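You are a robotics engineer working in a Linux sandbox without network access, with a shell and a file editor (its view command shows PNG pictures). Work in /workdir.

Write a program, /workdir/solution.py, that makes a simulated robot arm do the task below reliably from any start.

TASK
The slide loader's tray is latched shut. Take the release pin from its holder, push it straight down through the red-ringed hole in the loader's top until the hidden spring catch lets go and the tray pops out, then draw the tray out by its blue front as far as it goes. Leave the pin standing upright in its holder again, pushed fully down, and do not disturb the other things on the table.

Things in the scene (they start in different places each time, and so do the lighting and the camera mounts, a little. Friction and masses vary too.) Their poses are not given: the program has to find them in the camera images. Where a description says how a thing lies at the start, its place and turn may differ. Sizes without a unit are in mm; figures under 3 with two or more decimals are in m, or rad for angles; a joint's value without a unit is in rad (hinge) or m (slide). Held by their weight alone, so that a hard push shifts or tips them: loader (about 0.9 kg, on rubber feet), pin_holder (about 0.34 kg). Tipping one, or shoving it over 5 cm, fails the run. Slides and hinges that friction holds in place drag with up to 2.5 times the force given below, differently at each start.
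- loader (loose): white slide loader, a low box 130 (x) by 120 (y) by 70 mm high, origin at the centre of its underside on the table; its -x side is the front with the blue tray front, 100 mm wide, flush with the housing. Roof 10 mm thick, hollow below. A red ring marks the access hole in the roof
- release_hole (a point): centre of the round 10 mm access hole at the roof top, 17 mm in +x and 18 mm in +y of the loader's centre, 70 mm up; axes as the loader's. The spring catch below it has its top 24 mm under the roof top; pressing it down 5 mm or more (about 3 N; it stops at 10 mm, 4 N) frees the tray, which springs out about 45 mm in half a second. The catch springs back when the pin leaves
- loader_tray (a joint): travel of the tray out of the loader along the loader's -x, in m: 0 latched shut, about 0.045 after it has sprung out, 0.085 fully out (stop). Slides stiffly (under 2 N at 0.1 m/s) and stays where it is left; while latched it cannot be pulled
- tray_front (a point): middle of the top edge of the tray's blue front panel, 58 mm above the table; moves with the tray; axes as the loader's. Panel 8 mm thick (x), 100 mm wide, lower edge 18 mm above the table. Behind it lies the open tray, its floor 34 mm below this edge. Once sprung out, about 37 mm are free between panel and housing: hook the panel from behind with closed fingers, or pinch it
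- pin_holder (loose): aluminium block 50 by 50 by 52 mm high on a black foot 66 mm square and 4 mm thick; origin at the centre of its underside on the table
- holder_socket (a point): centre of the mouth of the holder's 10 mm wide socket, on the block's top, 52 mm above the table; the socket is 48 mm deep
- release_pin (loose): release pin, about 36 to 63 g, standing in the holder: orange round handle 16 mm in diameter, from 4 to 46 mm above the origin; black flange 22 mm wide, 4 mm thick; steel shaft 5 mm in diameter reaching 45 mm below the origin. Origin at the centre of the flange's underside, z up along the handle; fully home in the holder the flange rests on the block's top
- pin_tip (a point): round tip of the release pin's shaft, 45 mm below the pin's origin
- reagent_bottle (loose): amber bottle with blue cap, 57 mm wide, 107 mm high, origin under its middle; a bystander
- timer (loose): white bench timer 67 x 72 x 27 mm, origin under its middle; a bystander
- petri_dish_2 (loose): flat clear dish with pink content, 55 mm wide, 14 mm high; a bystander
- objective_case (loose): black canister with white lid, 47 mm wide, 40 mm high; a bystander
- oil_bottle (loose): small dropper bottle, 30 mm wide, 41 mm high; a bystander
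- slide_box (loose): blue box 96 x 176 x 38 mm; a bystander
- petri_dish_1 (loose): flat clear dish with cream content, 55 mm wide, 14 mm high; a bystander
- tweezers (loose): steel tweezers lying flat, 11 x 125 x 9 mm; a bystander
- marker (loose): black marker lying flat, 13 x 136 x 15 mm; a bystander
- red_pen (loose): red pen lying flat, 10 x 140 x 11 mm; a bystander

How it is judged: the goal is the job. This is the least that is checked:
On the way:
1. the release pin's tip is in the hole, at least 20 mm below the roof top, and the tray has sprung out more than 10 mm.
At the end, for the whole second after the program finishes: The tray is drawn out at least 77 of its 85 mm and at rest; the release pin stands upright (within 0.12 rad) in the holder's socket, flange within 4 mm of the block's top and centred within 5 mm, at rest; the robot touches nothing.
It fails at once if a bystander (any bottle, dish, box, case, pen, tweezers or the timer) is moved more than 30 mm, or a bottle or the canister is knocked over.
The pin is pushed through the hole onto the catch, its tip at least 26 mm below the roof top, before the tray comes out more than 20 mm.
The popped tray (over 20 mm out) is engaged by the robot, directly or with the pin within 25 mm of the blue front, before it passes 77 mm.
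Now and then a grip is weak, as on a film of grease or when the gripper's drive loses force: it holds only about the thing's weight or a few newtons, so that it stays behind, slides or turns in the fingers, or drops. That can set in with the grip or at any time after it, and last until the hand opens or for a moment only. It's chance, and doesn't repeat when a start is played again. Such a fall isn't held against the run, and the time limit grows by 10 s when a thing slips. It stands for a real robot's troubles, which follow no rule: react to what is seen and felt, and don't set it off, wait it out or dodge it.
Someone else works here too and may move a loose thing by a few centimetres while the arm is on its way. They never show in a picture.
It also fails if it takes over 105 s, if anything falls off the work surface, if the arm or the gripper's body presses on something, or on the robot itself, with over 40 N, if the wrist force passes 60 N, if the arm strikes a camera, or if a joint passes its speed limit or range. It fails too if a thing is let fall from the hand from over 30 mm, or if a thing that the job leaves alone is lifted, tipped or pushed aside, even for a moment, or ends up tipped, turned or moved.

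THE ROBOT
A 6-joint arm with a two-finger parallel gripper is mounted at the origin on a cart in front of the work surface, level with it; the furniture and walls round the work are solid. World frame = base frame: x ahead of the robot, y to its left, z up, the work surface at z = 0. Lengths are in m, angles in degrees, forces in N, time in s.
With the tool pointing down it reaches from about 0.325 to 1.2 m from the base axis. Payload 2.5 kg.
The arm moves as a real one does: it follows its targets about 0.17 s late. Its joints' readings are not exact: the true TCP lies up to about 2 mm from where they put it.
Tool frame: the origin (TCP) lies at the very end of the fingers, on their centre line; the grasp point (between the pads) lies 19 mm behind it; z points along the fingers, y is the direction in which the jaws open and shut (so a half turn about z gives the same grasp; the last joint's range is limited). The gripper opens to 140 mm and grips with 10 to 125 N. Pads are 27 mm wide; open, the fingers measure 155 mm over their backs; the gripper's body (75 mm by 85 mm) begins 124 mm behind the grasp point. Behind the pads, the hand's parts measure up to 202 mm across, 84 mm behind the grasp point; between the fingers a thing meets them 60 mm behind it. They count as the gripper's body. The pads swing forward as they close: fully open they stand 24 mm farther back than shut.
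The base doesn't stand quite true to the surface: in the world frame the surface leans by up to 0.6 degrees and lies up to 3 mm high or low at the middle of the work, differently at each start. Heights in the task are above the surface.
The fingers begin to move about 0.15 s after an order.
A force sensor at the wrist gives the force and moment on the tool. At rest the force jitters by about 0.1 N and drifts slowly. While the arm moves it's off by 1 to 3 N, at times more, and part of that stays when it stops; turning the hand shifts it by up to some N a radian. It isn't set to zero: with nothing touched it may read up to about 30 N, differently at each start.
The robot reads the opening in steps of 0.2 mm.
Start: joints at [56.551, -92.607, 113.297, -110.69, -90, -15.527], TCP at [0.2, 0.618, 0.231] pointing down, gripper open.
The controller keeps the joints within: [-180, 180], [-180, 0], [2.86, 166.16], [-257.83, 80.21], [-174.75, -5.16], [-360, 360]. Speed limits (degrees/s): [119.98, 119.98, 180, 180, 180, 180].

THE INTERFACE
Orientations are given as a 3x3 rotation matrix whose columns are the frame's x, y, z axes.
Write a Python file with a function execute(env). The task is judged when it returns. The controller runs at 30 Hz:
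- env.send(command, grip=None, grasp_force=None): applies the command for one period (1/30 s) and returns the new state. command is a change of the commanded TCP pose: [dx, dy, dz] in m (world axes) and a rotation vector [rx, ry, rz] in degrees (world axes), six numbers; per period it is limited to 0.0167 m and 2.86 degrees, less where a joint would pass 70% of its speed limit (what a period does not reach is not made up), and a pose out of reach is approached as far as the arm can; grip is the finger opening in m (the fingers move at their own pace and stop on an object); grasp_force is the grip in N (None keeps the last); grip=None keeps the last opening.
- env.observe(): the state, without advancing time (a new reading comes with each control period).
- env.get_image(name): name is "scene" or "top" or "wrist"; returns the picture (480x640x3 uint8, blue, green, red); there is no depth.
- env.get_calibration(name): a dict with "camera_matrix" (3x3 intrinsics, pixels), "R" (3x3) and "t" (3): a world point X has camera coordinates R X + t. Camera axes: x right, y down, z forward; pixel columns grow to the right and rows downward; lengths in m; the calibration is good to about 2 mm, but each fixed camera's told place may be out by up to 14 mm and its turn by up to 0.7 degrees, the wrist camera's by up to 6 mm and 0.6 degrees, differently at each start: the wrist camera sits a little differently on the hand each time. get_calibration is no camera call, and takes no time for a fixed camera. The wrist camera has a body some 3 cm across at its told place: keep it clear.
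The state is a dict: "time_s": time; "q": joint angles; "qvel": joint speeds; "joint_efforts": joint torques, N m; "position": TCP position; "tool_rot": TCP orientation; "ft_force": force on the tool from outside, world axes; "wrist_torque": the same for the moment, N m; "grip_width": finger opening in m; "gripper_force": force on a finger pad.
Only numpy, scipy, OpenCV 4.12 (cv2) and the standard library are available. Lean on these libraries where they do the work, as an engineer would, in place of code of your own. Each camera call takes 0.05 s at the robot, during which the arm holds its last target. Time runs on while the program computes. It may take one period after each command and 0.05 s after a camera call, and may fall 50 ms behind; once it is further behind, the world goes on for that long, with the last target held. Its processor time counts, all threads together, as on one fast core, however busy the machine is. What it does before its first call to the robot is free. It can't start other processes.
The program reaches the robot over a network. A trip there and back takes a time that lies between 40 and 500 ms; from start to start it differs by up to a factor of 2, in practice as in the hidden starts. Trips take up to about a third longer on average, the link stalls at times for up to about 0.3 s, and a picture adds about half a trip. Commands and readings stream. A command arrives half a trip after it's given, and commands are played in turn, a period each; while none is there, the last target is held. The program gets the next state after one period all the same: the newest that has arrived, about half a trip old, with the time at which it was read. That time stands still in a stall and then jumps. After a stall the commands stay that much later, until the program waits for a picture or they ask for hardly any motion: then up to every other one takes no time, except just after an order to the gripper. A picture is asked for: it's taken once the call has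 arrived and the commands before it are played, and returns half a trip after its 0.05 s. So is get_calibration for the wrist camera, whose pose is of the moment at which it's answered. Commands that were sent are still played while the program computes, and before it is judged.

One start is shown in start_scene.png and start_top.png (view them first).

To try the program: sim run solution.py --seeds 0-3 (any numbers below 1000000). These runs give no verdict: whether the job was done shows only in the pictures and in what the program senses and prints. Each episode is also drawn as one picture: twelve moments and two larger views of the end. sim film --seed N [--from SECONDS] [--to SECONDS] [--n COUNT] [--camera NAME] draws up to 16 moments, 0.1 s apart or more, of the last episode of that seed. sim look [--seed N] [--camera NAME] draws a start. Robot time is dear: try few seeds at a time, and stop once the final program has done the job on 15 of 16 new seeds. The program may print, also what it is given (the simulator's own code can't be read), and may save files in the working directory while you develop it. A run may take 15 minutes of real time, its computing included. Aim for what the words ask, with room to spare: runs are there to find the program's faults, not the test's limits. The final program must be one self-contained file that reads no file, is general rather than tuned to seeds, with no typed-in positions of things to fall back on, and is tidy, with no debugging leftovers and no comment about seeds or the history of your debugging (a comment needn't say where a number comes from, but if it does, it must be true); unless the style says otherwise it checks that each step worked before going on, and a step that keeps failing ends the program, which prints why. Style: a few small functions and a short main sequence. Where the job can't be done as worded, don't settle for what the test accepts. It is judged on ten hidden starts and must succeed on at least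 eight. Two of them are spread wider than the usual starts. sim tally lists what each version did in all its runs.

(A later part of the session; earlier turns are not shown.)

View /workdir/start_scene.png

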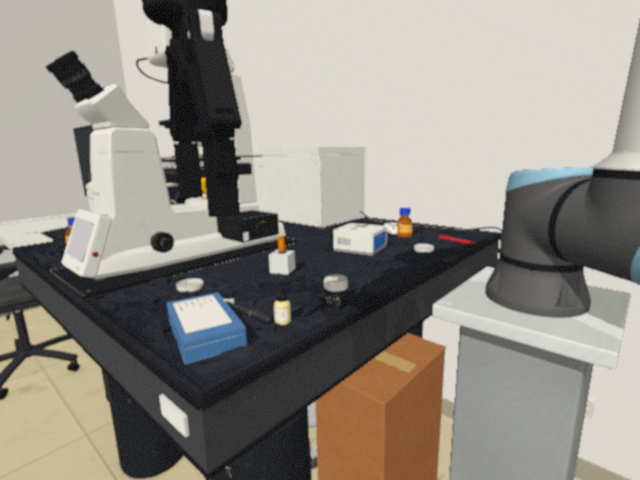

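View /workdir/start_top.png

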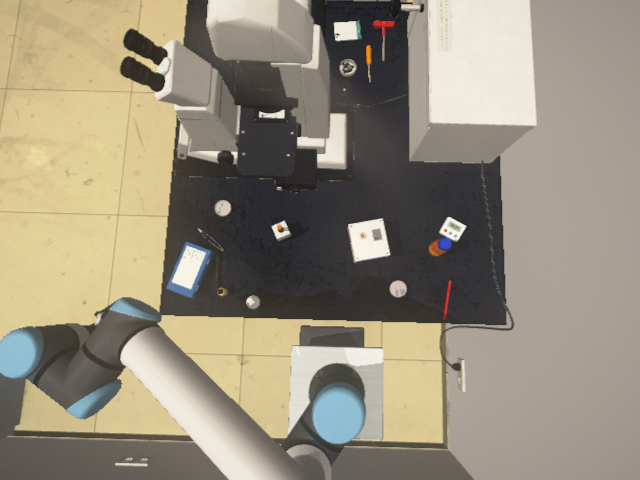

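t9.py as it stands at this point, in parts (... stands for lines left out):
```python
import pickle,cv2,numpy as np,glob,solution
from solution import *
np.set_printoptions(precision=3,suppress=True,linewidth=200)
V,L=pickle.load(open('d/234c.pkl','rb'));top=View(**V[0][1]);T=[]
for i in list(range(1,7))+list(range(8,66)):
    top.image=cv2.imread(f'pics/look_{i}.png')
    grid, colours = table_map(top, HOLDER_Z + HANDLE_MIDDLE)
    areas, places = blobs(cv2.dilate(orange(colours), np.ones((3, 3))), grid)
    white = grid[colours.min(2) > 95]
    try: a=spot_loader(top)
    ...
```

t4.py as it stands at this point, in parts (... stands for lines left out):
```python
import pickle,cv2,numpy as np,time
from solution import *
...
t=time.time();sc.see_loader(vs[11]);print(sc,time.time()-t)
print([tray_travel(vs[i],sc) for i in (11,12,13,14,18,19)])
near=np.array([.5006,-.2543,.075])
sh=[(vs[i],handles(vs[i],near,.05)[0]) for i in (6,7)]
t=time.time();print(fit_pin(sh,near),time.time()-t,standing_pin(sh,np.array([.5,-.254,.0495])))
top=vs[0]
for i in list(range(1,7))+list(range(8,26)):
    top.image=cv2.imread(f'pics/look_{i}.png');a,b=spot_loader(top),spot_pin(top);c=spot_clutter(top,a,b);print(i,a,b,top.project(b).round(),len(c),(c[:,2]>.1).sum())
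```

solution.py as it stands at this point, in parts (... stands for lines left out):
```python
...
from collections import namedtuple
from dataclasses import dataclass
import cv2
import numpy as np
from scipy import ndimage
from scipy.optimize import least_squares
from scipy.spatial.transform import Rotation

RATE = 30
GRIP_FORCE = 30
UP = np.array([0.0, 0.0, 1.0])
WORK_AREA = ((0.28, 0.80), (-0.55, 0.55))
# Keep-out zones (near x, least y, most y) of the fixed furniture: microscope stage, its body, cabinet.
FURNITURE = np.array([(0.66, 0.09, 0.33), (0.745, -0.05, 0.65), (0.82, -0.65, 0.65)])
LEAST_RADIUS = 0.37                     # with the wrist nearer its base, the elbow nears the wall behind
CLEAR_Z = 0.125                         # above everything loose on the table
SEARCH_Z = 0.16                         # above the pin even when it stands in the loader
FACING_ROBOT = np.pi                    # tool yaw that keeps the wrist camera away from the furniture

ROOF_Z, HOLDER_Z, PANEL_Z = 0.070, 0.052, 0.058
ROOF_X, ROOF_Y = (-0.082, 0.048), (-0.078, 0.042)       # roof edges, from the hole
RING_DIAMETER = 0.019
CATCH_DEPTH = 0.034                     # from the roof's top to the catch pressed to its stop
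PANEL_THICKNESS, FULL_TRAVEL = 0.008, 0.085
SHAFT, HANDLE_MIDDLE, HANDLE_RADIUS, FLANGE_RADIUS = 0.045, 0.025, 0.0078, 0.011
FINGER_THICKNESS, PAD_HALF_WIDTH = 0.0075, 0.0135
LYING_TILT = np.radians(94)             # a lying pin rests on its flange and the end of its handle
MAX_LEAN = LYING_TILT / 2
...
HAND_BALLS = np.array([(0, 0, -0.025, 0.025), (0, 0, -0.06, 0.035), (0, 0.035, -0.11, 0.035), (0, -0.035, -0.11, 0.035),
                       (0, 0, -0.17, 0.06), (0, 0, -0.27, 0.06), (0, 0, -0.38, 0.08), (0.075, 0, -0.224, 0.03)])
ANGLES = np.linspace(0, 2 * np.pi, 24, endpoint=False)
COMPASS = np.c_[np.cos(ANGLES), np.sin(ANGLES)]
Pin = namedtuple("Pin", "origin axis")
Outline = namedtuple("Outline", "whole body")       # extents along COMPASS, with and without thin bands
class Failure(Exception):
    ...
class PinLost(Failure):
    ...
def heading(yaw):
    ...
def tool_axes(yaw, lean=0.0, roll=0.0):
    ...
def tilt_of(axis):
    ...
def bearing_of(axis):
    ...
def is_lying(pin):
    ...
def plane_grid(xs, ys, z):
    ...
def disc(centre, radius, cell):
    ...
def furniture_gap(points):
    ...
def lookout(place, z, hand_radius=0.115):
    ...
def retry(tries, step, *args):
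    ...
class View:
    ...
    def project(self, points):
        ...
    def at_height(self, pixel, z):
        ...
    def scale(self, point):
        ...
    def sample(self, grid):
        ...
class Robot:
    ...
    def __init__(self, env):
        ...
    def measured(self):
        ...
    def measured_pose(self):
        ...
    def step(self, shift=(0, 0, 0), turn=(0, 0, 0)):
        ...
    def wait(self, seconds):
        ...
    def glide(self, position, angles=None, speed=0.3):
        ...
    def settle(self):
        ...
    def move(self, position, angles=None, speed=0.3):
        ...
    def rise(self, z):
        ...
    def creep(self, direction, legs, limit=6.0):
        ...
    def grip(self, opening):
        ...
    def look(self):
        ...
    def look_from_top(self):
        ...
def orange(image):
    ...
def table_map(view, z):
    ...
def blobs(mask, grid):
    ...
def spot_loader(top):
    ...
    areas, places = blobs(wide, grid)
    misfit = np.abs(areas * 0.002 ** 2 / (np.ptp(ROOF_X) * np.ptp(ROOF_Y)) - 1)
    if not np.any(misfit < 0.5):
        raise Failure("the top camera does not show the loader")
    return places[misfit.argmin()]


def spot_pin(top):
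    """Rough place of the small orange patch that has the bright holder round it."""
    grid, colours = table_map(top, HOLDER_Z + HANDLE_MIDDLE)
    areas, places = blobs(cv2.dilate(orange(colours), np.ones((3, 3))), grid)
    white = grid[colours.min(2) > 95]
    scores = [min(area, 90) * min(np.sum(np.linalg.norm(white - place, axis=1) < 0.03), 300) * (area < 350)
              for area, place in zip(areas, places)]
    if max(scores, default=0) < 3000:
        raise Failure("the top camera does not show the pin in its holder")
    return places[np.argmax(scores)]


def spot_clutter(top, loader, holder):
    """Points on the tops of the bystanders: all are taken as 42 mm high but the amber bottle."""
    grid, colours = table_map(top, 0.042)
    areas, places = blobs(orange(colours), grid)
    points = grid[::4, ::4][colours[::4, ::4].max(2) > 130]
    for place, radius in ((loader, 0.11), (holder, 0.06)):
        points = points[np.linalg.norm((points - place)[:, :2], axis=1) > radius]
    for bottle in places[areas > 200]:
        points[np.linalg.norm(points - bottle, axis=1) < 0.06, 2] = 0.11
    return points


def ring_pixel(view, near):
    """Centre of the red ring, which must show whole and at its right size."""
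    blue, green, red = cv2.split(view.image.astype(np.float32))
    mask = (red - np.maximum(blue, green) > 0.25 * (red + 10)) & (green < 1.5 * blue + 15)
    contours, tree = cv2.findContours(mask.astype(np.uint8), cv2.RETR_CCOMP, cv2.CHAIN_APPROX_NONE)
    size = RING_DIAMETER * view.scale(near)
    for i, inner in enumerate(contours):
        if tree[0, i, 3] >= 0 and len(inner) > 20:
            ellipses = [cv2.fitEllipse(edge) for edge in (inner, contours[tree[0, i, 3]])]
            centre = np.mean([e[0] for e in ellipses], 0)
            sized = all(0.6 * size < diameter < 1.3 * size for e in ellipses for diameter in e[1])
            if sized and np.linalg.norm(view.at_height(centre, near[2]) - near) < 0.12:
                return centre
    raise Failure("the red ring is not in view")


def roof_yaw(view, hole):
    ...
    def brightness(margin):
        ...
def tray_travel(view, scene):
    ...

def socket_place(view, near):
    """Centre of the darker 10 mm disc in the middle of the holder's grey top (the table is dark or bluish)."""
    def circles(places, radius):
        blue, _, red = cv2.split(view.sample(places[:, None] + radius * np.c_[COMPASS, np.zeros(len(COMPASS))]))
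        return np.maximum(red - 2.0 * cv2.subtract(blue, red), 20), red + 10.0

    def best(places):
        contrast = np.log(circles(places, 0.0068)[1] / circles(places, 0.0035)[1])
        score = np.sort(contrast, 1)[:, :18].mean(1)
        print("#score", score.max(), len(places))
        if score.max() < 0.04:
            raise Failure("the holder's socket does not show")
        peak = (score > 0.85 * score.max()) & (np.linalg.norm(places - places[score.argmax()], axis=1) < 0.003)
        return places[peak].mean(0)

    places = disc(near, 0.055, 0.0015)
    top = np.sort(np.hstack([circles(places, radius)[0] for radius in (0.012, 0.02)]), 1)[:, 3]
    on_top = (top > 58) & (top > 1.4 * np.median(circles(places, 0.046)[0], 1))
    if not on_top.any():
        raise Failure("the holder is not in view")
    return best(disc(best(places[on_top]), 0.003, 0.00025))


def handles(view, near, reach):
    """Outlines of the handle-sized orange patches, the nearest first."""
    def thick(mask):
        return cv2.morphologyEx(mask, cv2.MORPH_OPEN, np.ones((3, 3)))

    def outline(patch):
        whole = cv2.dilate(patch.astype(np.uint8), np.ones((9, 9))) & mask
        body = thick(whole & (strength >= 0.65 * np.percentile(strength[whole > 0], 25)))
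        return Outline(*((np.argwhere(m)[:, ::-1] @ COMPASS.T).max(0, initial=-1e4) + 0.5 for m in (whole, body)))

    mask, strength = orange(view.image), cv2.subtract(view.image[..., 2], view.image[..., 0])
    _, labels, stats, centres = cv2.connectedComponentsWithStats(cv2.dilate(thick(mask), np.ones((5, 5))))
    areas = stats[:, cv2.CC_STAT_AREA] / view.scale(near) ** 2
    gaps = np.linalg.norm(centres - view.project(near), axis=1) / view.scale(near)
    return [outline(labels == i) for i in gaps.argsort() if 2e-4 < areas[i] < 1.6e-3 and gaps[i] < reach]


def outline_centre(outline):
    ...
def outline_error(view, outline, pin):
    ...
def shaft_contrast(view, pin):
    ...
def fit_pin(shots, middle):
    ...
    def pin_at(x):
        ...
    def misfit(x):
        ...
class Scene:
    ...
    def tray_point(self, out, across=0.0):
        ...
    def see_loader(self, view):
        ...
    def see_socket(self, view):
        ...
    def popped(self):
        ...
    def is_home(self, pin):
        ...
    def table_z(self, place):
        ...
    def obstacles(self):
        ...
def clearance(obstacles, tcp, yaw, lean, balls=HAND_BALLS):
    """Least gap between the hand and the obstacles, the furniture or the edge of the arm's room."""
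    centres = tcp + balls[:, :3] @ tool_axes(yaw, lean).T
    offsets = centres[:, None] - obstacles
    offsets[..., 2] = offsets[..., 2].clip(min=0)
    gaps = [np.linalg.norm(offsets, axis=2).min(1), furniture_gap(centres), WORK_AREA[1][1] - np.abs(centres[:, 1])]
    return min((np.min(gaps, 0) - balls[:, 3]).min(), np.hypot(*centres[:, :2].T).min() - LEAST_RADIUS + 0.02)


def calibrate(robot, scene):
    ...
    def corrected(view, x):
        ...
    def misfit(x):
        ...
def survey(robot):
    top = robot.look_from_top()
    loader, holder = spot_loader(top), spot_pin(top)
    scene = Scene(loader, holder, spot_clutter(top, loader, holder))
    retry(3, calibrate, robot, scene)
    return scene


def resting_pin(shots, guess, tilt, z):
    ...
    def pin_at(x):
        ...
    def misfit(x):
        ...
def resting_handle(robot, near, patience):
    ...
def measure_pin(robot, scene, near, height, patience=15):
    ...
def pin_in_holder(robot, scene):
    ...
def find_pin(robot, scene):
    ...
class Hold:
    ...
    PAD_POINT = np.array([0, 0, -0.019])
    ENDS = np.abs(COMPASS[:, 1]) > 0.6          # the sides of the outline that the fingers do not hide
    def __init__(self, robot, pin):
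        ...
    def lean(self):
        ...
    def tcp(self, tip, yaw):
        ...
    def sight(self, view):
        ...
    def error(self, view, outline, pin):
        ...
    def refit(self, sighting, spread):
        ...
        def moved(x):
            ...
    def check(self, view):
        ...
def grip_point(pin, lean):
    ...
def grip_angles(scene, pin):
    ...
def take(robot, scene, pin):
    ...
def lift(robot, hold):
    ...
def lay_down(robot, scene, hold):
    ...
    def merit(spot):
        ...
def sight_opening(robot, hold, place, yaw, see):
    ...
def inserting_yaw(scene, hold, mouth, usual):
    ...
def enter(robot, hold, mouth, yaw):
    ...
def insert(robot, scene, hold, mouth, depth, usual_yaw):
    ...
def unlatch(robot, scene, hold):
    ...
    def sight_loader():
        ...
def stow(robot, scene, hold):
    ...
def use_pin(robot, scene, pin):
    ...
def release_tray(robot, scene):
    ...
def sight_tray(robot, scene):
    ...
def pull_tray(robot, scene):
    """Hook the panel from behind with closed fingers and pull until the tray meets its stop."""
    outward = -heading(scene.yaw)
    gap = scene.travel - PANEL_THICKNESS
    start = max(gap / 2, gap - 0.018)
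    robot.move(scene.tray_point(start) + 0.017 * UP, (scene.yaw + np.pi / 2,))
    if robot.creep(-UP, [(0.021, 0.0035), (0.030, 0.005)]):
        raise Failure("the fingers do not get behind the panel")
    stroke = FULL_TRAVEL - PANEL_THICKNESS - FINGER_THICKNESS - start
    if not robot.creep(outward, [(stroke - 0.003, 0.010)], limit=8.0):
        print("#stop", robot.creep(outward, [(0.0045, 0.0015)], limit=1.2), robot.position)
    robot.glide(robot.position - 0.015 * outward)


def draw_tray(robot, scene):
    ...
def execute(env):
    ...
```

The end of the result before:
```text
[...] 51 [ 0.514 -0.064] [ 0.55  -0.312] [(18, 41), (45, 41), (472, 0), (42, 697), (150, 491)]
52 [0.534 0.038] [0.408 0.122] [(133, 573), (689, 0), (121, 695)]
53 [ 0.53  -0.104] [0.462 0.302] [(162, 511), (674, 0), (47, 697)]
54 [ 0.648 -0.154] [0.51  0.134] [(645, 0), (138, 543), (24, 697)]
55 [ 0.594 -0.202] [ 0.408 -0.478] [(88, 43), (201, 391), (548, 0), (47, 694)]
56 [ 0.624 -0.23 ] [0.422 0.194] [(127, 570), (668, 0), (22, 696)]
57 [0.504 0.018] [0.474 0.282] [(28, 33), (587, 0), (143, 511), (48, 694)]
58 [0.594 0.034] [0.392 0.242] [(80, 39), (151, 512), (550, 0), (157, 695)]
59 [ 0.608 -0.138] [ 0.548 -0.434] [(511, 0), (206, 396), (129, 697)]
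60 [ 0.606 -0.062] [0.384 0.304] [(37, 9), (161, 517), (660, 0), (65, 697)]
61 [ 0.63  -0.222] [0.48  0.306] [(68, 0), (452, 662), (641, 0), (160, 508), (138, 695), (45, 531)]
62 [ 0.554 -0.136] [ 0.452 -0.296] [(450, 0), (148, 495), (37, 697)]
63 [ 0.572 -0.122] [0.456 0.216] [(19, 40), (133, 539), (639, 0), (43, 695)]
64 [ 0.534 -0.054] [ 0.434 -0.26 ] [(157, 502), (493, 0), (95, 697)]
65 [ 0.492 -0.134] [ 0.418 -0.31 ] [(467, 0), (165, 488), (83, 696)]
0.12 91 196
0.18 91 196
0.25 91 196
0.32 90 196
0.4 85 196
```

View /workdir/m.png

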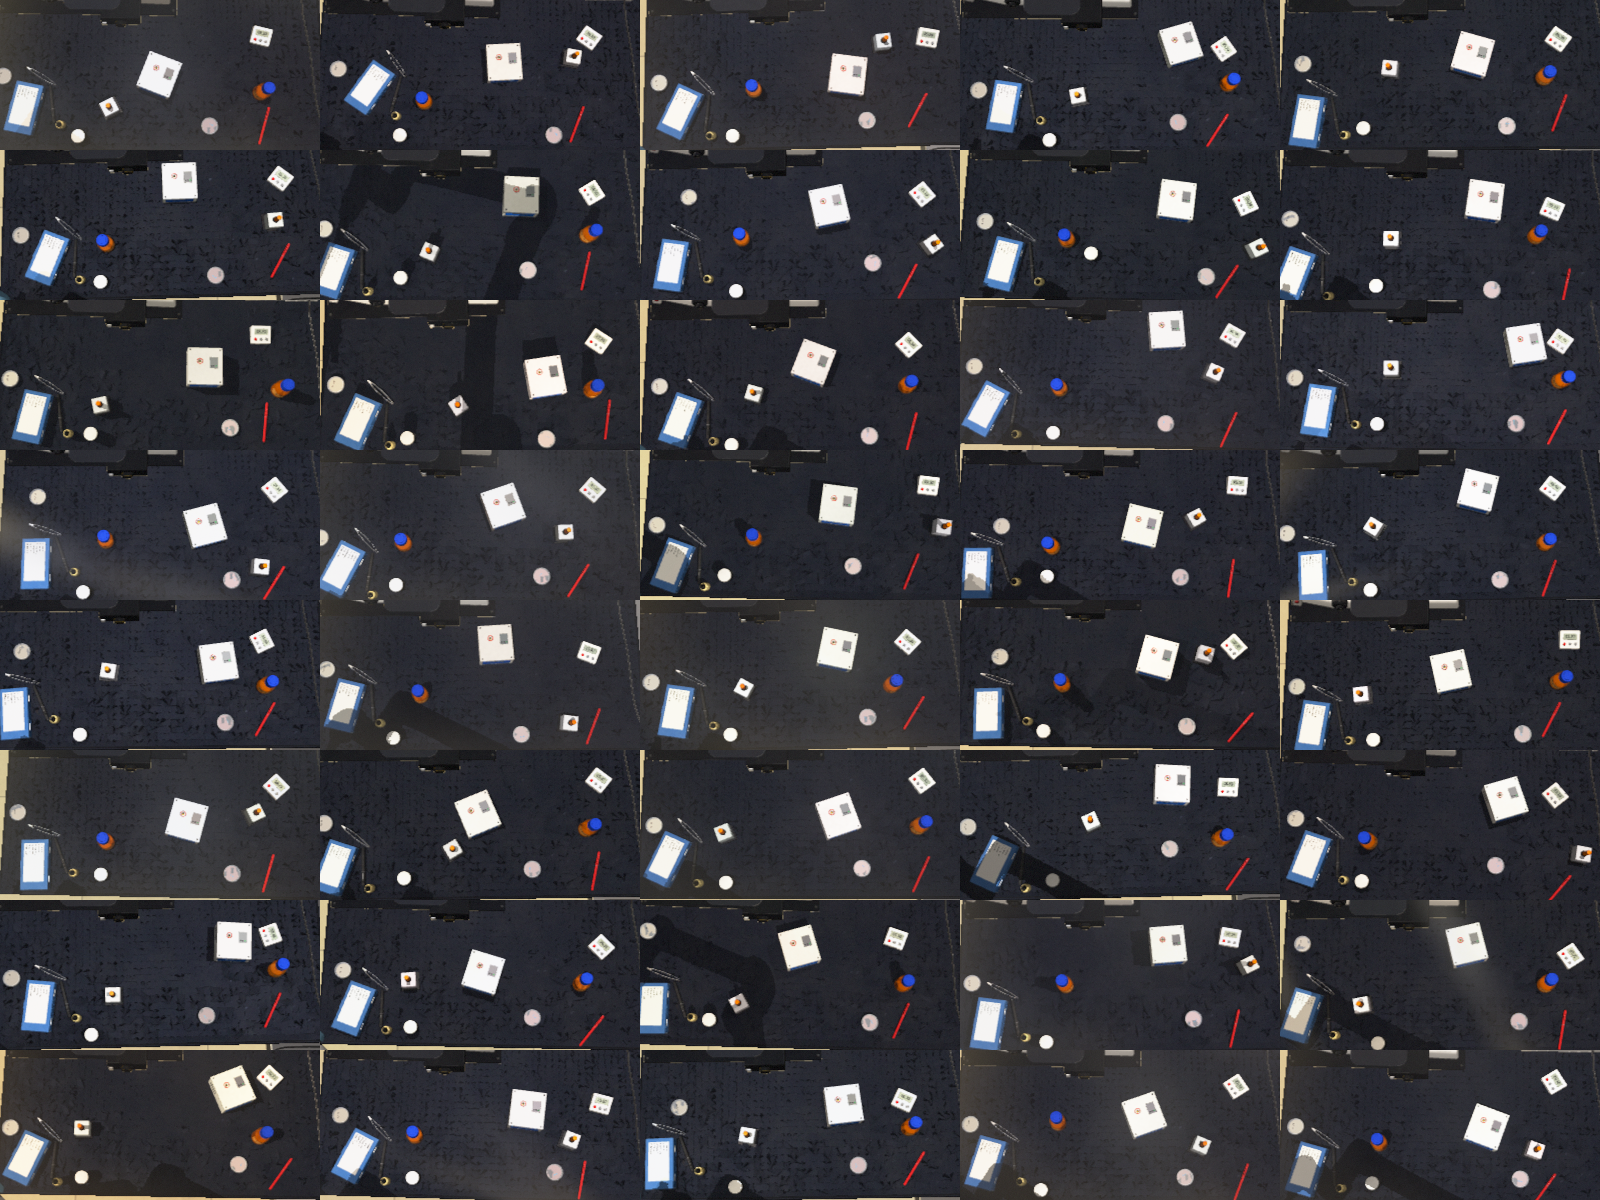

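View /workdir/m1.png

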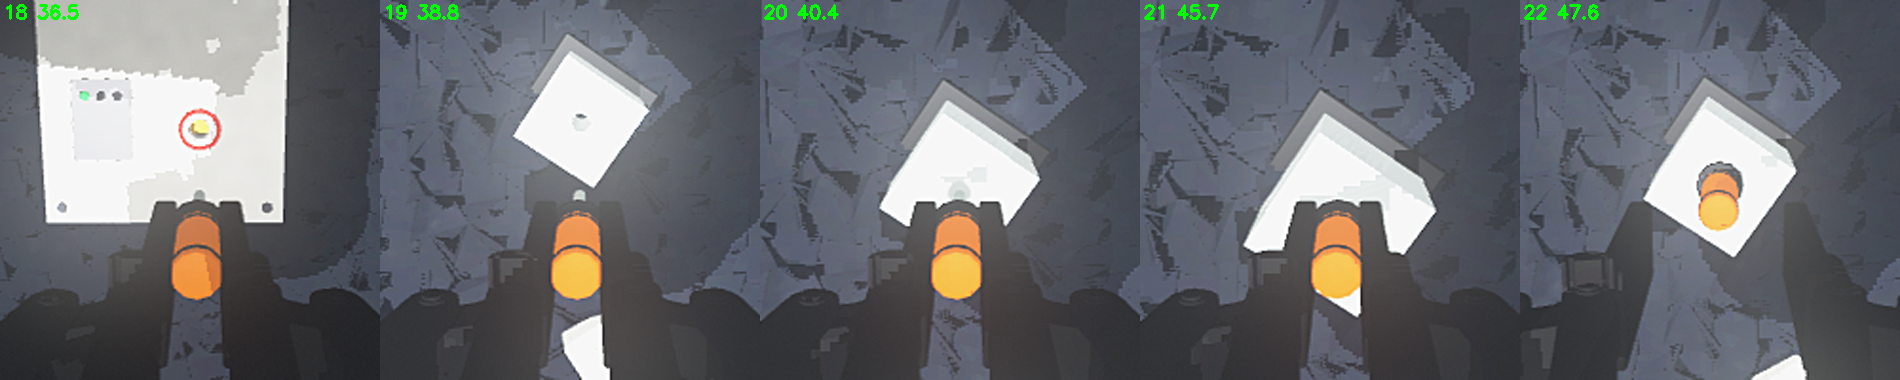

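```bash
cd /workdir; python3 - <<'E'
import re
s=open('solution.py').read()
def rep(a,b):
    global s
    assert s.count(a)==1,a
    s=s.replace(a,b)
def between(a,b,new):
    global s
    i=s.index(a);j=s.index(b,i);s=s[:i]+new+s[j:]
between("def spot_pin(","def spot_clutter",'''def spot_pin(top, loader):
    """Rough place of the small orange patch, off the loader, that has the bright holder round it."""
    grid, colours = table_map(top, HOLDER_Z + HANDLE_MIDDLE)
    areas, places = blobs(cv2.dilate(orange(colours), np.ones((3, 3))), grid)
    white = grid[colours.min(2) > 70]
    scores = [min(area, 120) * min(np.sum(np.linalg.norm(white - place, axis=1) < 0.03), 400)
              * (area < 350 and np.linalg.norm(place - loader) > 0.08) for area, place in zip(areas, places)]
    if max(scores, default=0) < 5000:
        raise Failure("the top camera does not show the pin in its holder")
    return places[np.argmax(scores)]


''')
rep("loader, holder = spot_loader(top), spot_pin(top)","loader = spot_loader(top)\n    holder = spot_pin(top, loader)")
rep("0.25 * (red + 10)","0.2 * (red + 10)")
rep("microscope stage, its body, cabinet.","microscope stage and body, cabinet, wall.")
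rep("(0.82, -0.65, 0.65)]","(0.82, -0.65, 0.65), (0.0, -1.0, -0.6)]")
rep("of the fixed furniture:","of the fixed room:")
rep(", furniture_gap(centres), WORK_AREA[1][1] - np.abs(centres[:, 1])]",", furniture_gap(centres)]")
rep("the furniture or the edge of the arm's room.","the furniture or the arm's least radius.")
between("    def best(places):","def handles(",'''    def best(places):
        contrast = np.log(circles(places, 0.0068)[1] / circles(places, 0.0035)[1])
        score = np.sort(contrast, 1)[:, :18].mean(1)
        peak = (score >= min(0.85 * score.max(), score.max())) & (np.linalg.norm(places - places[score.argmax()], axis=1) < 0.003)
        return places[peak].mean(0), score.max()

    places = disc(near, 0.055, 0.0015)
    top = np.sort(np.hstack([circles(places, radius)[0] for radius in (0.012, 0.02)]), 1)[:, 3]
    on_top = places[(top > 58) & (top > 1.4 * np.median(circles(places, 0.046)[0], 1))]
    if not len(on_top):
        raise Failure("the holder is not in view")
    rough, contrast = best(on_top)
    if contrast > 0.04:
        return best(disc(rough, 0.003, 0.00025))[0]
    if np.linalg.norm(on_top.mean(0) - near) < 0.005:       # overexposed, but the holder has not moved
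        return near
    raise Failure("the holder's socket does not show")


''')
rep('''        peak = (score >= min(0.85 * score.max(), score.max())) & (np.linalg.norm(places - places[score.argmax()], axis=1) < 0.003)
        return places[peak].mean(0), score.max()
''','''        beside_best = np.linalg.norm(places - places[score.argmax()], axis=1) < 0.003
        return places[beside_best & (score >= score.max() - 0.15 * abs(score.max()))].mean(0), score.max()
''')
rep('''        print("#stop", robot.creep(outward, [(0.0045, 0.0015)], limit=1.2), robot.position)
''','''        robot.creep(outward, [(0.005, 0.0015)], limit=1.2)
''')
s=re.sub(r'(?m)^ *print\(["\']#.*\n','',s)
open('solution.py','w').write(s)
E
cat solution.py; awk 'length>120' solution.py; python3 - <<'E'
import pickle,cv2,numpy as np
from solution import *
V,L=pickle.load(open('d/234c.pkl','rb'));top=View(**V[0][1]);T=[]
for i in list(range(1,7))+list(range(8,66)):
    top.image=cv2.imread(f'pics/look_{i}.png');a=spot_loader(top);b=spot_pin(top,a)
    for p in (b,a):
        x,y=top.project(p).astype(int);T.append(cv2.resize(top.image[y-25:y+25,x-25:x+25],(75,75)))
cv2.imwrite('m.png',np.vstack([np.hstack(T[i:i+16]) for i in range(0,128,16)]))
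E
```

View /workdir/m.png

```text
"""Unlatch the slide loader with its release pin, put the pin back and draw the tray out.

The top camera gives rough places. The wrist camera, calibrated on the loader's red ring, measures
each thing again just before it is touched, and every contact is made under force control.
Lengths are in m, angles in rad, forces in N.
"""
from collections import namedtuple
from dataclasses import dataclass

import cv2
import numpy as np
from scipy import ndimage
from scipy.optimize import least_squares
from scipy.spatial.transform import Rotation

RATE = 30
GRIP_FORCE = 30
UP = np.array([0.0, 0.0, 1.0])
WORK_AREA = ((0.28, 0.80), (-0.55, 0.55))
# Keep-out zones (near x, least y, most y) of the fixed room: microscope stage and body, cabinet, wall.
FURNITURE = np.array([(0.66, 0.09, 0.33), (0.745, -0.05, 0.65), (0.82, -0.65, 0.65), (0.0, -1.0, -0.6)])
LEAST_RADIUS = 0.37                     # with the wrist nearer its base, the elbow nears the wall behind
CLEAR_Z = 0.125                         # above everything loose on the table
SEARCH_Z = 0.16                         # above the pin even when it stands in the loader
FACING_ROBOT = np.pi                    # tool yaw that keeps the wrist camera away from the furniture

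ROOF_Z, HOLDER_Z, PANEL_Z = 0.070, 0.052, 0.058
ROOF_X, ROOF_Y = (-0.082, 0.048), (-0.078, 0.042)       # roof edges, from the hole
RING_DIAMETER = 0.019
CATCH_DEPTH = 0.034                     # from the roof's top to the catch pressed to its stop
PANEL_THICKNESS, FULL_TRAVEL = 0.008, 0.085
SHAFT, HANDLE_MIDDLE, HANDLE_RADIUS, FLANGE_RADIUS = 0.045, 0.025, 0.0078, 0.011
FINGER_THICKNESS, PAD_HALF_WIDTH = 0.0075, 0.0135
LYING_TILT = np.radians(94)             # a lying pin rests on its flange and the end of its handle
MAX_LEAN = LYING_TILT / 2

# Balls (x, y, z, radius in the tool frame) that cover fingers, gripper, wrist and camera.
HAND_BALLS = np.array([(0, 0, -0.025, 0.025), (0, 0, -0.06, 0.035), (0, 0.035, -0.11, 0.035), (0, -0.035, -0.11, 0.035),
                       (0, 0, -0.17, 0.06), (0, 0, -0.27, 0.06), (0, 0, -0.38, 0.08), (0.075, 0, -0.224, 0.03)])

ANGLES = np.linspace(0, 2 * np.pi, 24, endpoint=False)
COMPASS = np.c_[np.cos(ANGLES), np.sin(ANGLES)]

Pin = namedtuple("Pin", "origin axis")
Outline = namedtuple("Outline", "whole body")       # extents along COMPASS, with and without thin bands


class Failure(Exception):
    """A step did not work."""


class PinLost(Failure):
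    """The pin is no longer in the fingers."""


def heading(yaw):
    return np.array([np.cos(yaw), np.sin(yaw), 0.0])


def tool_axes(yaw, lean=0.0, roll=0.0):
    """Tool pointing down with its x along `yaw`; `lean` tips the wrist that way, `roll` sideways."""
    return Rotation.from_euler("ZYX", [yaw, lean, np.pi + roll]).as_matrix()


def tilt_of(axis):
    return np.arccos(np.clip(axis[2], -1, 1))


def bearing_of(axis):
    return np.arctan2(axis[1], axis[0])


def is_lying(pin):
    return tilt_of(pin.axis) > 1.1


def plane_grid(xs, ys, z):
    return np.stack(np.meshgrid(xs, ys, [z], indexing="ij"), -1)[:, :, 0]


def disc(centre, radius, cell):
    """Grid points on a level disc."""
    span = np.arange(-radius, radius, cell)
    offsets = plane_grid(span, span, 0).reshape(-1, 3)
    return centre + offsets[np.linalg.norm(offsets, axis=1) <= radius]


def furniture_gap(points):
    x, y = points[..., :1], points[..., 1:2]
    near, least, most = FURNITURE.T
    return np.hypot((near - x).clip(min=0), y - y.clip(least, most)).min(-1)


def lookout(place, z, hand_radius=0.115):
    """The point at height z nearest the place where the hand can turn without meeting furniture."""
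    points = disc(np.r_[place[:2], z], 0.25, 0.005)
    points = points[(furniture_gap(points) > hand_radius) & (np.hypot(*points[:, :2].T) > LEAST_RADIUS)]
    return points[np.linalg.norm(points[:, :2] - place[:2], axis=1).argmin()]


def retry(tries, step, *args):
    for left in reversed(range(tries)):
        try:
            return step(*args)
        except Failure as reason:
            if not left or isinstance(reason, PinLost):
                raise
            print(f"Trying again: {reason}")


# ---------------------------------------------------------------- robot and cameras

@dataclass
class View:
    """A picture with the pose of the camera that took it."""
    image: np.ndarray
    matrix: np.ndarray
    axes: np.ndarray
    centre: np.ndarray

    def project(self, points):
        pixels = (points - self.centre) @ self.axes @ self.matrix.T
        return pixels[..., :2] / pixels[..., 2:]

    def at_height(self, pixel, z):
        ray = self.axes @ np.linalg.solve(self.matrix, [*pixel, 1.0])
        return self.centre + ray * (z - self.centre[2]) / ray[2]

    def scale(self, point):
        """Pixels per metre at the point."""
        return self.matrix[0, 0] / ((point - self.centre) @ self.axes[:, 2])

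    def sample(self, grid):
        """Colours at a 2-D grid of world points."""
        return cv2.remap(self.image, self.project(grid).astype(np.float32), None, cv2.INTER_LINEAR)


class Robot:
    """Keeps the commanded pose (`position`, `angles` as for tool_axes) and the wrist camera's mount."""

    def __init__(self, env):
        self.env = env
        told = env.get_calibration("wrist")
        self.state = env.observe()
        self.position, self.angles = self.measured_pose()
        axes = tool_axes(*self.angles)
        self.opening = None
        self.matrix = told["camera_matrix"]
        self.camera_axes = axes.T @ told["R"].T
        self.camera_centre = axes.T @ (-told["R"].T @ told["t"] - self.position)

    def measured(self):
        return np.array(self.state["position"]), np.array(self.state["tool_rot"])

    def measured_pose(self):
        position, axes = self.measured()
        return position, Rotation.from_matrix(axes @ tool_axes(0).T).as_euler("ZYX")

    def step(self, shift=(0, 0, 0), turn=(0, 0, 0)):
        change = Rotation.from_matrix(tool_axes(*self.angles + turn) @ tool_axes(*self.angles).T)
        self.state = self.env.send([*shift, *change.as_rotvec(degrees=True)], self.opening, GRIP_FORCE)
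        self.position, self.angles = self.position + shift, self.angles + turn

    def wait(self, seconds):
        for _ in range(round(seconds * RATE)):
            self.step()

    def glide(self, position, angles=None, speed=0.3):
        """Send a smooth straight move, without waiting for the arm to get there."""
        shift, turn = position - self.position, np.zeros(3)
        if angles is not None:
            yaw = (angles[0] + 1.2) % (2 * np.pi) - 1.2     # keeps the last joint in its range
            turn = np.array([yaw, *angles[1:], 0, 0][:3]) - self.angles
        distance = np.linalg.norm(shift)
        angle = np.linalg.norm(turn)
        cruise = max(distance / speed, angle / 1.35, (angle + distance / LEAST_RADIUS) / 1.9, 0.9 * np.sqrt(distance))
        if cruise < 0.005:
            return
        pace = np.convolve(np.ones(int(cruise * RATE) + 1), np.hanning(min(int(cruise * RATE), 11) + 3)[1:-1])
        for share in pace / pace.sum():
            self.step(shift * share, turn * share)

    def settle(self):
        """Wait for the arm to stand at its target; if it does not, go on from where it is."""
        for _ in range(2 * RATE):
            self.step()
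            position, angles = self.measured_pose()
            turned = np.abs(np.sin(angles - self.angles)).max() < 0.005
            if turned and np.linalg.norm(position - self.position) < 5e-4 and np.abs(self.state["qvel"]).max() < 0.4:
                return True
        self.position, self.angles = position, self.angles + np.arcsin(np.sin(angles - self.angles))
        return False

    def move(self, position, angles=None, speed=0.3):
        for _ in range(2):
            self.glide(position, angles, speed)
            if self.settle():
                return
        raise Failure("the arm did not reach its target")

    def rise(self, z):
        """Go straight up to at least z, then point the tool down."""
        self.glide(self.position + max(z - self.position[2], 0) * UP, speed=0.2)
        self.glide(self.position, self.angles[:1])

    def creep(self, direction, legs, limit=6.0):
        """Advance through legs of (distance, lead); stop and return True once the force passes the limit.

        The target never runs more than the lead ahead of the last reading, which bounds the force
        of a contact whatever the network's delay.
        """
        rest, start = np.array(self.state["ft_force"]), self.position
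        ends, leads = np.transpose(legs)
        for _ in range(15 * RATE):
            done = (self.measured()[0] - start) @ direction
            sent = (self.position - start) @ direction
            if (rest - self.state["ft_force"]) @ direction > limit:
                self.step(direction * (done - sent - 4e-4))
                return True
            if done > ends[-1] - 4e-4:
                return False
            lead = leads[min(np.searchsorted(ends, sent), len(legs) - 1)]
            self.step(direction * np.clip(min(done + lead, ends[-1]) - sent, 0, lead / 7))
        raise Failure("the arm makes no headway")

    def grip(self, opening):
        """Move the fingers and wait until they stand still; returns their opening."""
        self.opening = opening
        widths = [self.state["grip_width"]]
        while len(widths) < 2 * RATE:
            self.step()
            widths.append(self.state["grip_width"])
            begun = abs(widths[-1] - widths[0]) > 0.003 or abs(widths[-1] - opening) < 0.002
            if begun and len(widths) > 10 and np.ptp(widths[-7:]) < 3e-4:
                break
        return widths[-1]

    def look(self):
        image = self.env.get_image("wrist")
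        self.state = self.env.observe()
        position, axes = self.measured()
        return View(image, self.matrix, axes @ self.camera_axes, position + axes @ self.camera_centre)

    def look_from_top(self):
        told = self.env.get_calibration("top")
        return View(self.env.get_image("top"), told["camera_matrix"], told["R"].T, -told["R"].T @ told["t"])


# ---------------------------------------------------------------- finding things in pictures

def orange(image):
    """Mask of the handle's colour, by channel differences, which glare leaves alone. Overexposed, it is yellow."""
    blue, green, red = cv2.split(image.astype(np.float32))
    plain = (red - green > 8 + 0.09 * red) & (green - blue > 0.25 * (red - blue))
    overexposed = (red > 225) & (red - blue > 85) & (green - blue > 50)
    return (plain | overexposed).astype(np.uint8)


def table_map(view, z):
    """The work area at height z in 2 mm cells: their places and their colours."""
    grid = plane_grid(*(np.arange(*span, 0.002) for span in WORK_AREA), z)
    return grid, view.sample(grid)


def blobs(mask, grid):
    """Areas (in cells) and places of a map's connected patches."""
    _, _, stats, centres = cv2.connectedComponentsWithStats(mask)
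    columns, rows = centres[1:].round().astype(int).T
    return stats[1:, cv2.CC_STAT_AREA], grid[rows, columns]


def spot_loader(top):
    """Rough place of the white patch that has the size of the loader's roof."""
    grid, colours = table_map(top, ROOF_Z)
    white = ndimage.binary_fill_holes(colours.min(2) > 95).astype(np.uint8)
    wide = cv2.morphologyEx(white, cv2.MORPH_OPEN, cv2.getStructuringElement(cv2.MORPH_ELLIPSE, (43, 43)))
    areas, places = blobs(wide, grid)
    misfit = np.abs(areas * 0.002 ** 2 / (np.ptp(ROOF_X) * np.ptp(ROOF_Y)) - 1)
    if not np.any(misfit < 0.5):
        raise Failure("the top camera does not show the loader")
    return places[misfit.argmin()]


def spot_pin(top, loader):
    """Rough place of the small orange patch, off the loader, that has the bright holder round it."""
    grid, colours = table_map(top, HOLDER_Z + HANDLE_MIDDLE)
    areas, places = blobs(cv2.dilate(orange(colours), np.ones((3, 3))), grid)
    white = grid[colours.min(2) > 70]
    scores = [min(area, 120) * min(np.sum(np.linalg.norm(white - place, axis=1) < 0.03), 400)
              * (area < 350 and np.linalg.norm(place - loader) > 0.08) for area, place in zip(areas, places)]
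    if max(scores, default=0) < 5000:
        raise Failure("the top camera does not show the pin in its holder")
    return places[np.argmax(scores)]


def spot_clutter(top, loader, holder):
    """Points on the tops of the bystanders: all are taken as 42 mm high but the amber bottle."""
    grid, colours = table_map(top, 0.042)
    areas, places = blobs(orange(colours), grid)
    points = grid[::4, ::4][colours[::4, ::4].max(2) > 130]
    for place, radius in ((loader, 0.11), (holder, 0.06)):
        points = points[np.linalg.norm((points - place)[:, :2], axis=1) > radius]
    for bottle in places[areas > 200]:
        points[np.linalg.norm(points - bottle, axis=1) < 0.06, 2] = 0.11
    return points


def ring_pixel(view, near):
    """Centre of the red ring, which must show whole and at its right size."""
    blue, green, red = cv2.split(view.image.astype(np.float32))
    mask = (red - np.maximum(blue, green) > 0.2 * (red + 10)) & (green < 1.5 * blue + 15)
    contours, tree = cv2.findContours(mask.astype(np.uint8), cv2.RETR_CCOMP, cv2.CHAIN_APPROX_NONE)
    size = RING_DIAMETER * view.scale(near)
    for i, inner in enumerate(contours):
        if tree[0, i, 3] >= 0 and len(inner) > 20:
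            ellipses = [cv2.fitEllipse(edge) for edge in (inner, contours[tree[0, i, 3]])]
            centre = np.mean([e[0] for e in ellipses], 0)
            sized = all(0.6 * size < diameter < 1.3 * size for e in ellipses for diameter in e[1])
            if sized and np.linalg.norm(view.at_height(centre, near[2]) - near) < 0.12:
                return centre
    raise Failure("the red ring is not in view")


def roof_yaw(view, hole):
    """The turn about the hole at which the roof's outline is brightest inside and darkest outside."""
    yaws = np.radians(np.arange(-180, 180, 0.5))

    def brightness(margin):
        (x0, x1), (y0, y1) = np.array([ROOF_X, ROOF_Y]) + [-margin, margin]
        corners = np.array([x0 + 1j * y0, x1 + 1j * y0, x1 + 1j * y1, x0 + 1j * y1])
        outline = np.outer(np.exp(1j * yaws), np.linspace(corners, np.roll(corners, -1), 12))
        return view.sample(hole + np.dstack([outline.real, outline.imag, 0 * outline.real]))[..., 2].mean(1)

    return yaws[np.argmax(sum(brightness(-m) - brightness(m) for m in (0.001, 0.003)))]


def tray_travel(view, scene):
    """How far the top edge of the blue panel stands out from the housing."""
    out = np.arange(0, 0.11, 0.0005)
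    grid = scene.tray_point(out[:, None, None], np.linspace(-0.04, 0.04, 17)[None, :, None])
    blue, _, red = cv2.split(view.sample(grid).astype(np.float32))
    is_blue = (blue > red + 55) & (blue > 1.3 * red)
    bands, count = ndimage.label(is_blue.mean(1) > 0.3)
    if not count:
        return 0.0
    inner, outer = out[bands == 1 + np.bincount(bands)[1:].argmax()][[0, -1]]
< truncated lines 347-576 >
...return pin


def pin_in_holder(robot, scene):
    pin = measure_pin(robot, scene, scene.socket + HANDLE_MIDDLE * UP, CLEAR_Z, patience=0)
    if not scene.is_home(pin):
        raise Failure("the pin does not stand in its holder")
    return pin


def find_pin(robot, scene):
    """Look for the lost pin from where the hand is, then from over other parts of the table."""
    robot.grip(0.034)
    robot.rise(SEARCH_Z)
    robot.opening = 0.12
    bottle = scene.clutter[scene.clutter[:, 2] > 0.1, :2]
    middle = (scene.hole + scene.socket) / 2
    for place in (robot.position, middle, middle + [0.15, 0, 0], middle - [0.1, 0, 0], scene.hole, scene.socket):
        robot.move(lookout(place, SEARCH_Z), (FACING_ROBOT - 0.2,))
        view = robot.look()
        for outline in handles(view, np.r_[place[:2], 0.04], 0.4):
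            near = view.at_height(outline_centre(outline), 0.04)
            on_table = near[0] > WORK_AREA[0][0] and abs(near[1]) < WORK_AREA[1][1] and furniture_gap(near) > 0
            if on_table and not np.any(np.linalg.norm(bottle - near[:2], axis=1) < 0.015):
                try:
                    return retry(2, measure_pin, robot, scene, near, SEARCH_Z)
                except Failure as reason:
                    print(f"Searching on: {reason}")
    raise Failure("the pin cannot be found")


# ---------------------------------------------------------------- handling the pin

class Hold:
    """The pin's pose in the tool frame, followed in the wrist pictures."""
    PAD_POINT = np.array([0, 0, -0.019])
    ENDS = np.abs(COMPASS[:, 1]) > 0.6          # the sides of the outline that the fingers do not hide

    def __init__(self, robot, pin):
        self.robot, self.bias = robot, 0.0
        position, axes = robot.measured()
        origin, axis = axes.T @ (pin.origin - position) * [1, 0, 1], axes.T @ pin.axis * [1, 0, 1]
        self.pin = Pin(origin, axis / np.linalg.norm(axis))
        sighting = self.sight(robot.look())
        if sighting:
            error = self.error(*sighting, self.pin)
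            if tilt_of(pin.axis) > 0.01 or np.abs(error).max() > 3:
                self.refit(sighting, (0.0015, 0.002, 0.02 if is_lying(pin) else 0.06))
            self.bias = self.error(*sighting, self.pin)

    @property
    def lean(self):
        """The tool's lean at which the pin is upright."""
        return np.arctan2(-self.pin.axis[0], -self.pin.axis[2])

    def tcp(self, tip, yaw):
        """Where the TCP must be for the upright pin's tip to be at `tip`."""
        return tip - tool_axes(yaw, self.lean) @ (self.pin.origin - SHAFT * self.pin.axis)

    def sight(self, view):
        """The view in the tool frame and the handle's outline in it, or None if it is felt but not seen."""
        local = View(view.image, view.matrix, self.robot.camera_axes, self.robot.camera_centre)
        outlines = handles(local, self.pin.origin + HANDLE_MIDDLE * self.pin.axis, 0.03)
        if self.robot.state["grip_width"] < HANDLE_RADIUS or not (outlines or self.robot.state["gripper_force"] > 1):
            raise PinLost("the pin is not in the fingers")
        return (local, outlines[0]) if outlines else None

    def error(self, view, outline, pin):
        return outline_error(view, outline, pin)[self.ENDS] - self.bias

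    def refit(self, sighting, spread):
        """Shift and turn the pin between the pads, by about the given spread, if that explains the sighting."""
        pivot = self.pin.origin + ((self.PAD_POINT - self.pin.origin) @ self.pin.axis) * self.pin.axis

        def moved(x):
            turn = Rotation.from_rotvec([0, x[2], 0])
            return Pin(pivot + turn.apply(self.pin.origin - pivot) + [x[0], 0, x[1]], turn.apply(self.pin.axis))

        fit = least_squares(lambda x: np.r_[self.error(*sighting, moved(x)), x / spread], np.zeros(3), x_scale=spread)
        explained = np.sqrt(np.mean(fit.fun[:-3] ** 2)) < 0.9
        if explained:
            self.pin = moved(fit.x)
        return explained

    def check(self, view):
        """Follow a slide or a turn in the fingers; returns whether there was one."""
        sighting = self.sight(view)
        if sighting and np.abs(self.error(*sighting, self.pin)).max() > 1.8 and self.refit(sighting, (0.001, 0.02, 0.1)):
            print("The pin has shifted in the fingers.")
            return True
        return False


def grip_point(pin, lean):
    """The TCP for a grip on the handle that stays clear of the flange and of what the pin lies on."""
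    along = np.interp(tilt_of(pin.axis) - lean, (0, MAX_LEAN, np.pi / 2), (0.010, 0.016, 0.024))
    return pin.origin + along * pin.axis + is_lying(pin) * (PAD_HALF_WIDTH * np.sin(lean) - 0.008) * UP


def grip_angles(scene, pin):
    """Yaw and lean for taking the pin.

    A lying pin is taken with the hand leaning half way over, so that leaning as far the other way
    stands it up. Where there is no room for that, it is taken from above, to be laid down elsewhere.
    """
    yaw = bearing_of(pin.axis)
    if is_lying(pin) and clearance(scene.obstacles(), grip_point(pin, MAX_LEAN), yaw, MAX_LEAN) > 0.008:
        return yaw, MAX_LEAN
    if tilt_of(pin.axis) < 0.05:
        return FACING_ROBOT, 0.0
    return yaw + np.pi * (np.cos(yaw - FACING_ROBOT) < 0), 0.0


def take(robot, scene, pin):
    """Grip the pin by its handle and lift it clear."""
    yaw, lean = grip_angles(scene, pin)
    target = grip_point(pin, lean)
    if furniture_gap(target) < 0.04 or np.hypot(*target[:2]) < LEAST_RADIUS - 0.04:
        raise Failure("the pin lies where the hand cannot get at it")
    robot.opening = 0.034 if is_lying(pin) else 0.05
    robot.glide(np.r_[target[:2], robot.position[2]], (yaw,))
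    if scene.is_home(pin):
        robot.move(target, speed=0.12)
    else:
        drop, extra = (0.02, 0.003) if is_lying(pin) else (0.04, 0.0)
        robot.move(target + drop * UP, (yaw, lean), speed=0.2)
        if robot.creep(-UP, [(drop - 0.002, 0.004), (drop + extra, 0.0015)], limit=4.0):
            robot.glide(robot.position + 0.001 * UP)
        robot.settle()
    view = robot.look()
    outlines = handles(view, pin.origin + HANDLE_MIDDLE * pin.axis, 0.009)
    if not outlines or robot.position[2] > target[2] + 0.005:
        raise PinLost("the pin is not between the fingers")
    robot.grip(0)
    hold = Hold(robot, pin)
    if robot.state["gripper_force"] < GRIP_FORCE / 3:
        raise PinLost("the grip is weak")
    if not is_lying(pin) and not scene.is_home(pin):
        robot.glide(robot.position + 0.035 * pin.axis, speed=0.06)
    lift(robot, hold)
    return hold


def lift(robot, hold):
    """Raise the pin until its tip clears everything on the table."""
    robot.rise(CLEAR_Z + hold.pin.origin[2] + SHAFT - 0.005)
    if robot.state["grip_width"] < HANDLE_RADIUS:
        raise PinLost("the pin stayed behind")


def lay_down(robot, scene, hold):
    """Lay the crosswise held pin where the hand has room to lean over it; returns its new pose."""
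    obstacles = scene.obstacles()
    balls = np.vstack([HAND_BALLS, (0.03, 0, -0.03, 0.03), (0.05, 0, -0.05, 0.03)])

    def merit(spot):
        room = clearance(obstacles, np.array([*spot[:2], 0.012]), spot[2], MAX_LEAN, balls)
        return min(room, 0.045) - 0.03 * np.linalg.norm(spot[:2] - robot.position[:2])

    x, y, bearing = max(((x, y, bearing) for x in np.arange(0.38, 0.66, 0.04) for y in np.arange(-0.32, 0.33, 0.04)
                         for bearing in np.radians([70, 90, 110, 250, 270, 290])), key=merit)
    table = scene.table_z(np.array([x, y, 0]))
    robot.glide(np.array([x, y, robot.position[2]]), (bearing + np.pi * (hold.pin.axis[0] < 0),))
    robot.move(np.array([x, y, table + 0.013]), speed=0.2)
    robot.creep(-UP, [(0.018, 0.002)], limit=3.0)
    robot.grip(0.034)
    return retry(2, measure_pin, robot, scene, np.array([x, y, table + 0.01]), CLEAR_Z)


def sight_opening(robot, hold, place, yaw, see):
    """Hover with the pin behind an opening, so that `see` can find it in a picture."""
    lift(robot, hold)
    for back, aside in ((0.02 + 0.025 * abs(hold.lean), 0), (0.03, -0.09), (0.03, 0.09)):
        spot = place - back * heading(yaw) + aside * heading(yaw + np.pi / 2)
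        robot.move(lookout(spot, robot.position[2], 0.075), (yaw,))
        view = robot.look()
        hold.check(view)
        try:
            see(view)
            return view
        except Failure as reason:
            failure = reason
    raise failure


def inserting_yaw(scene, hold, mouth, usual):
    """The usual yaw, or the one that leaves the hand most room if it must lean to stand the pin up."""
    if abs(hold.lean) < 0.12:
        return usual
    obstacles, tip = scene.obstacles(), mouth - SHAFT * UP
    return max(ANGLES, key=lambda yaw: 0.004 * np.cos(yaw - usual)
               + min(clearance(obstacles, hold.tcp(tip, yaw), yaw, hold.lean, HAND_BALLS[2:]), 0.03))


def enter(robot, hold, mouth, yaw):
    """Lower the tip 10 mm into an opening, feeling round if it lands on the rim."""
    robot.glide(robot.position, (yaw,))
    robot.move(hold.tcp(mouth + 0.005 * UP, yaw), (yaw, hold.lean), speed=0.15)
    for ahead, aside in ((0, 0), (0.004, 0), (-0.004, 0), (0, 0.004), (0, -0.004), (0.008, 0), (-0.008, 0)):
        if hold.check(robot.look()) or ahead or aside:
            aim = mouth + ahead * heading(yaw) + aside * heading(yaw + np.pi / 2)
            robot.glide(robot.position + 0.003 * UP)
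            robot.move(hold.tcp(aim + 0.005 * UP, yaw), (yaw, hold.lean), speed=0.05)
        if not robot.creep(-UP, [(0.008, 0.0025), (0.015, 0.0035)]):
            return
        robot.move(robot.position + 0.005 * UP)
    raise Failure("the pin does not find the opening")


def insert(robot, scene, hold, mouth, depth, usual_yaw):
    """Push the pin straight down into an opening until it meets its stop, expected at the given depth."""
    yaw = inserting_yaw(scene, hold, mouth, usual_yaw)
    enter(robot, hold, mouth, yaw)
    bottom = hold.tcp(mouth - depth * UP, yaw)[2]
    rest = robot.position[2] - bottom
    stopped = robot.creep(-UP, [(rest - 0.004, 0.0045), (rest + 0.003, 0.0017), (rest + 0.025, 0.0025)], limit=8.0)
    robot.wait(0.15)
    hold.check(robot.look())
    if not stopped or abs(robot.position[2] - hold.tcp(mouth - depth * UP, yaw)[2]) > 0.007:
        raise Failure("the pin did not stop at the depth it should")


def unlatch(robot, scene, hold):
    """Press the catch to its stop, take the pin out again and see whether the tray has come out."""
    def sight_loader():
        view = sight_opening(robot, hold, scene.hole, scene.yaw + np.pi, scene.see_loader)
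        scene.travel = tray_travel(view, scene)

    sight_loader()
    if not scene.popped:
        insert(robot, scene, hold, scene.hole, CATCH_DEPTH, scene.yaw + np.pi)
        sight_loader()
    if not scene.popped:
        raise Failure("the tray did not spring out")


def stow(robot, scene, hold):
    """Stand the pin in its holder, press it home and let go; returns the pin as seen there."""
    sight_opening(robot, hold, scene.socket, inserting_yaw(scene, hold, scene.socket, FACING_ROBOT), scene.see_socket)
    insert(robot, scene, hold, scene.socket, SHAFT, FACING_ROBOT)
    robot.grip(0.045)
    robot.rise(CLEAR_Z)
    robot.move(np.r_[scene.socket[:2], robot.position[2]])
    view = robot.look()
    for outline in handles(view, scene.socket + HANDLE_MIDDLE * UP, 0.02)[:1]:
        pin, misfit = resting_pin([(view, outline)], Pin(scene.socket, UP), 0.0, scene.socket[2])
        if misfit < 1.0 and np.linalg.norm(pin.origin - scene.socket) < 0.005:
            return pin
    raise PinLost("the pin does not stand in its holder")


def use_pin(robot, scene, pin):
    """Take the pin, do with it what this grip allows, and put it down; returns its new pose."""
    hold = take(robot, scene, pin)
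    if abs(hold.lean) > MAX_LEAN + 0.35:
        return lay_down(robot, scene, hold)
    if not scene.popped:
        try:
            unlatch(robot, scene, hold)
        except PinLost:
            raise
        except Failure as reason:
            print(f"Putting the pin back for a fresh grip: {reason}")
    return retry(3, stow, robot, scene, hold)


def release_tray(robot, scene):
    """Work with the pin until the tray is out and the pin is home."""
    pin = retry(3, pin_in_holder, robot, scene)
    for _ in range(6):
        try:
            pin = use_pin(robot, scene, pin)
        except PinLost as reason:
            print(f"Looking for the pin: {reason}")
            pin = find_pin(robot, scene)
        if scene.popped and scene.is_home(pin):
            return
    raise Failure("the pin does not get back into its holder" if scene.popped else "the tray stays latched")


# ---------------------------------------------------------------- the tray

def sight_tray(robot, scene):
    """Measure loader and tray from above the gap behind the panel."""
    robot.rise(CLEAR_Z)
    for out in (0.01, 0.06):
        robot.move(lookout(scene.tray_point(out, -0.03), CLEAR_Z, 0.075), (scene.yaw + np.pi / 2,))
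        view = robot.look()
        try:
            scene.see_loader(view)
        except Failure:
            continue
        scene.travel = tray_travel(view, scene)
        if scene.popped:
            return
    raise Failure("the open tray is not in view")


def pull_tray(robot, scene):
    """Hook the panel from behind with closed fingers and pull until the tray meets its stop."""
    outward = -heading(scene.yaw)
    gap = scene.travel - PANEL_THICKNESS
    start = max(gap / 2, gap - 0.018)
    robot.move(scene.tray_point(start) + 0.017 * UP, (scene.yaw + np.pi / 2,))
    if robot.creep(-UP, [(0.021, 0.0035), (0.030, 0.005)]):
        raise Failure("the fingers do not get behind the panel")
    stroke = FULL_TRAVEL - PANEL_THICKNESS - FINGER_THICKNESS - start
    if not robot.creep(outward, [(stroke - 0.003, 0.010)], limit=8.0):
        robot.creep(outward, [(0.005, 0.0015)], limit=1.2)
    robot.glide(robot.position - 0.015 * outward)


def draw_tray(robot, scene):
    robot.opening = 0
    retry(2, sight_tray, robot, scene)
    for _ in range(3):
        try:
            pull_tray(robot, scene)
        except Failure as reason:
            print(f"Trying again: {reason}")
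        retry(2, sight_tray, robot, scene)
        if scene.travel > FULL_TRAVEL - 0.004:
            return
    raise Failure(f"the tray comes out only {1000 * scene.travel:.0f} mm")


def execute(env):
    robot = Robot(env)
    try:
        scene = survey(robot)
        release_tray(robot, scene)
        draw_tray(robot, scene)
        print(f"Done: the pin is back in its holder and the tray is out {1000 * scene.travel:.0f} mm.")
    except Failure as reason:
        print(f"Stopped: {reason}.")
        if sighting and np.abs(self.error(*sighting, self.pin)).max() > 1.8 and self.refit(sighting, (0.001, 0.02, 0.1)):
```

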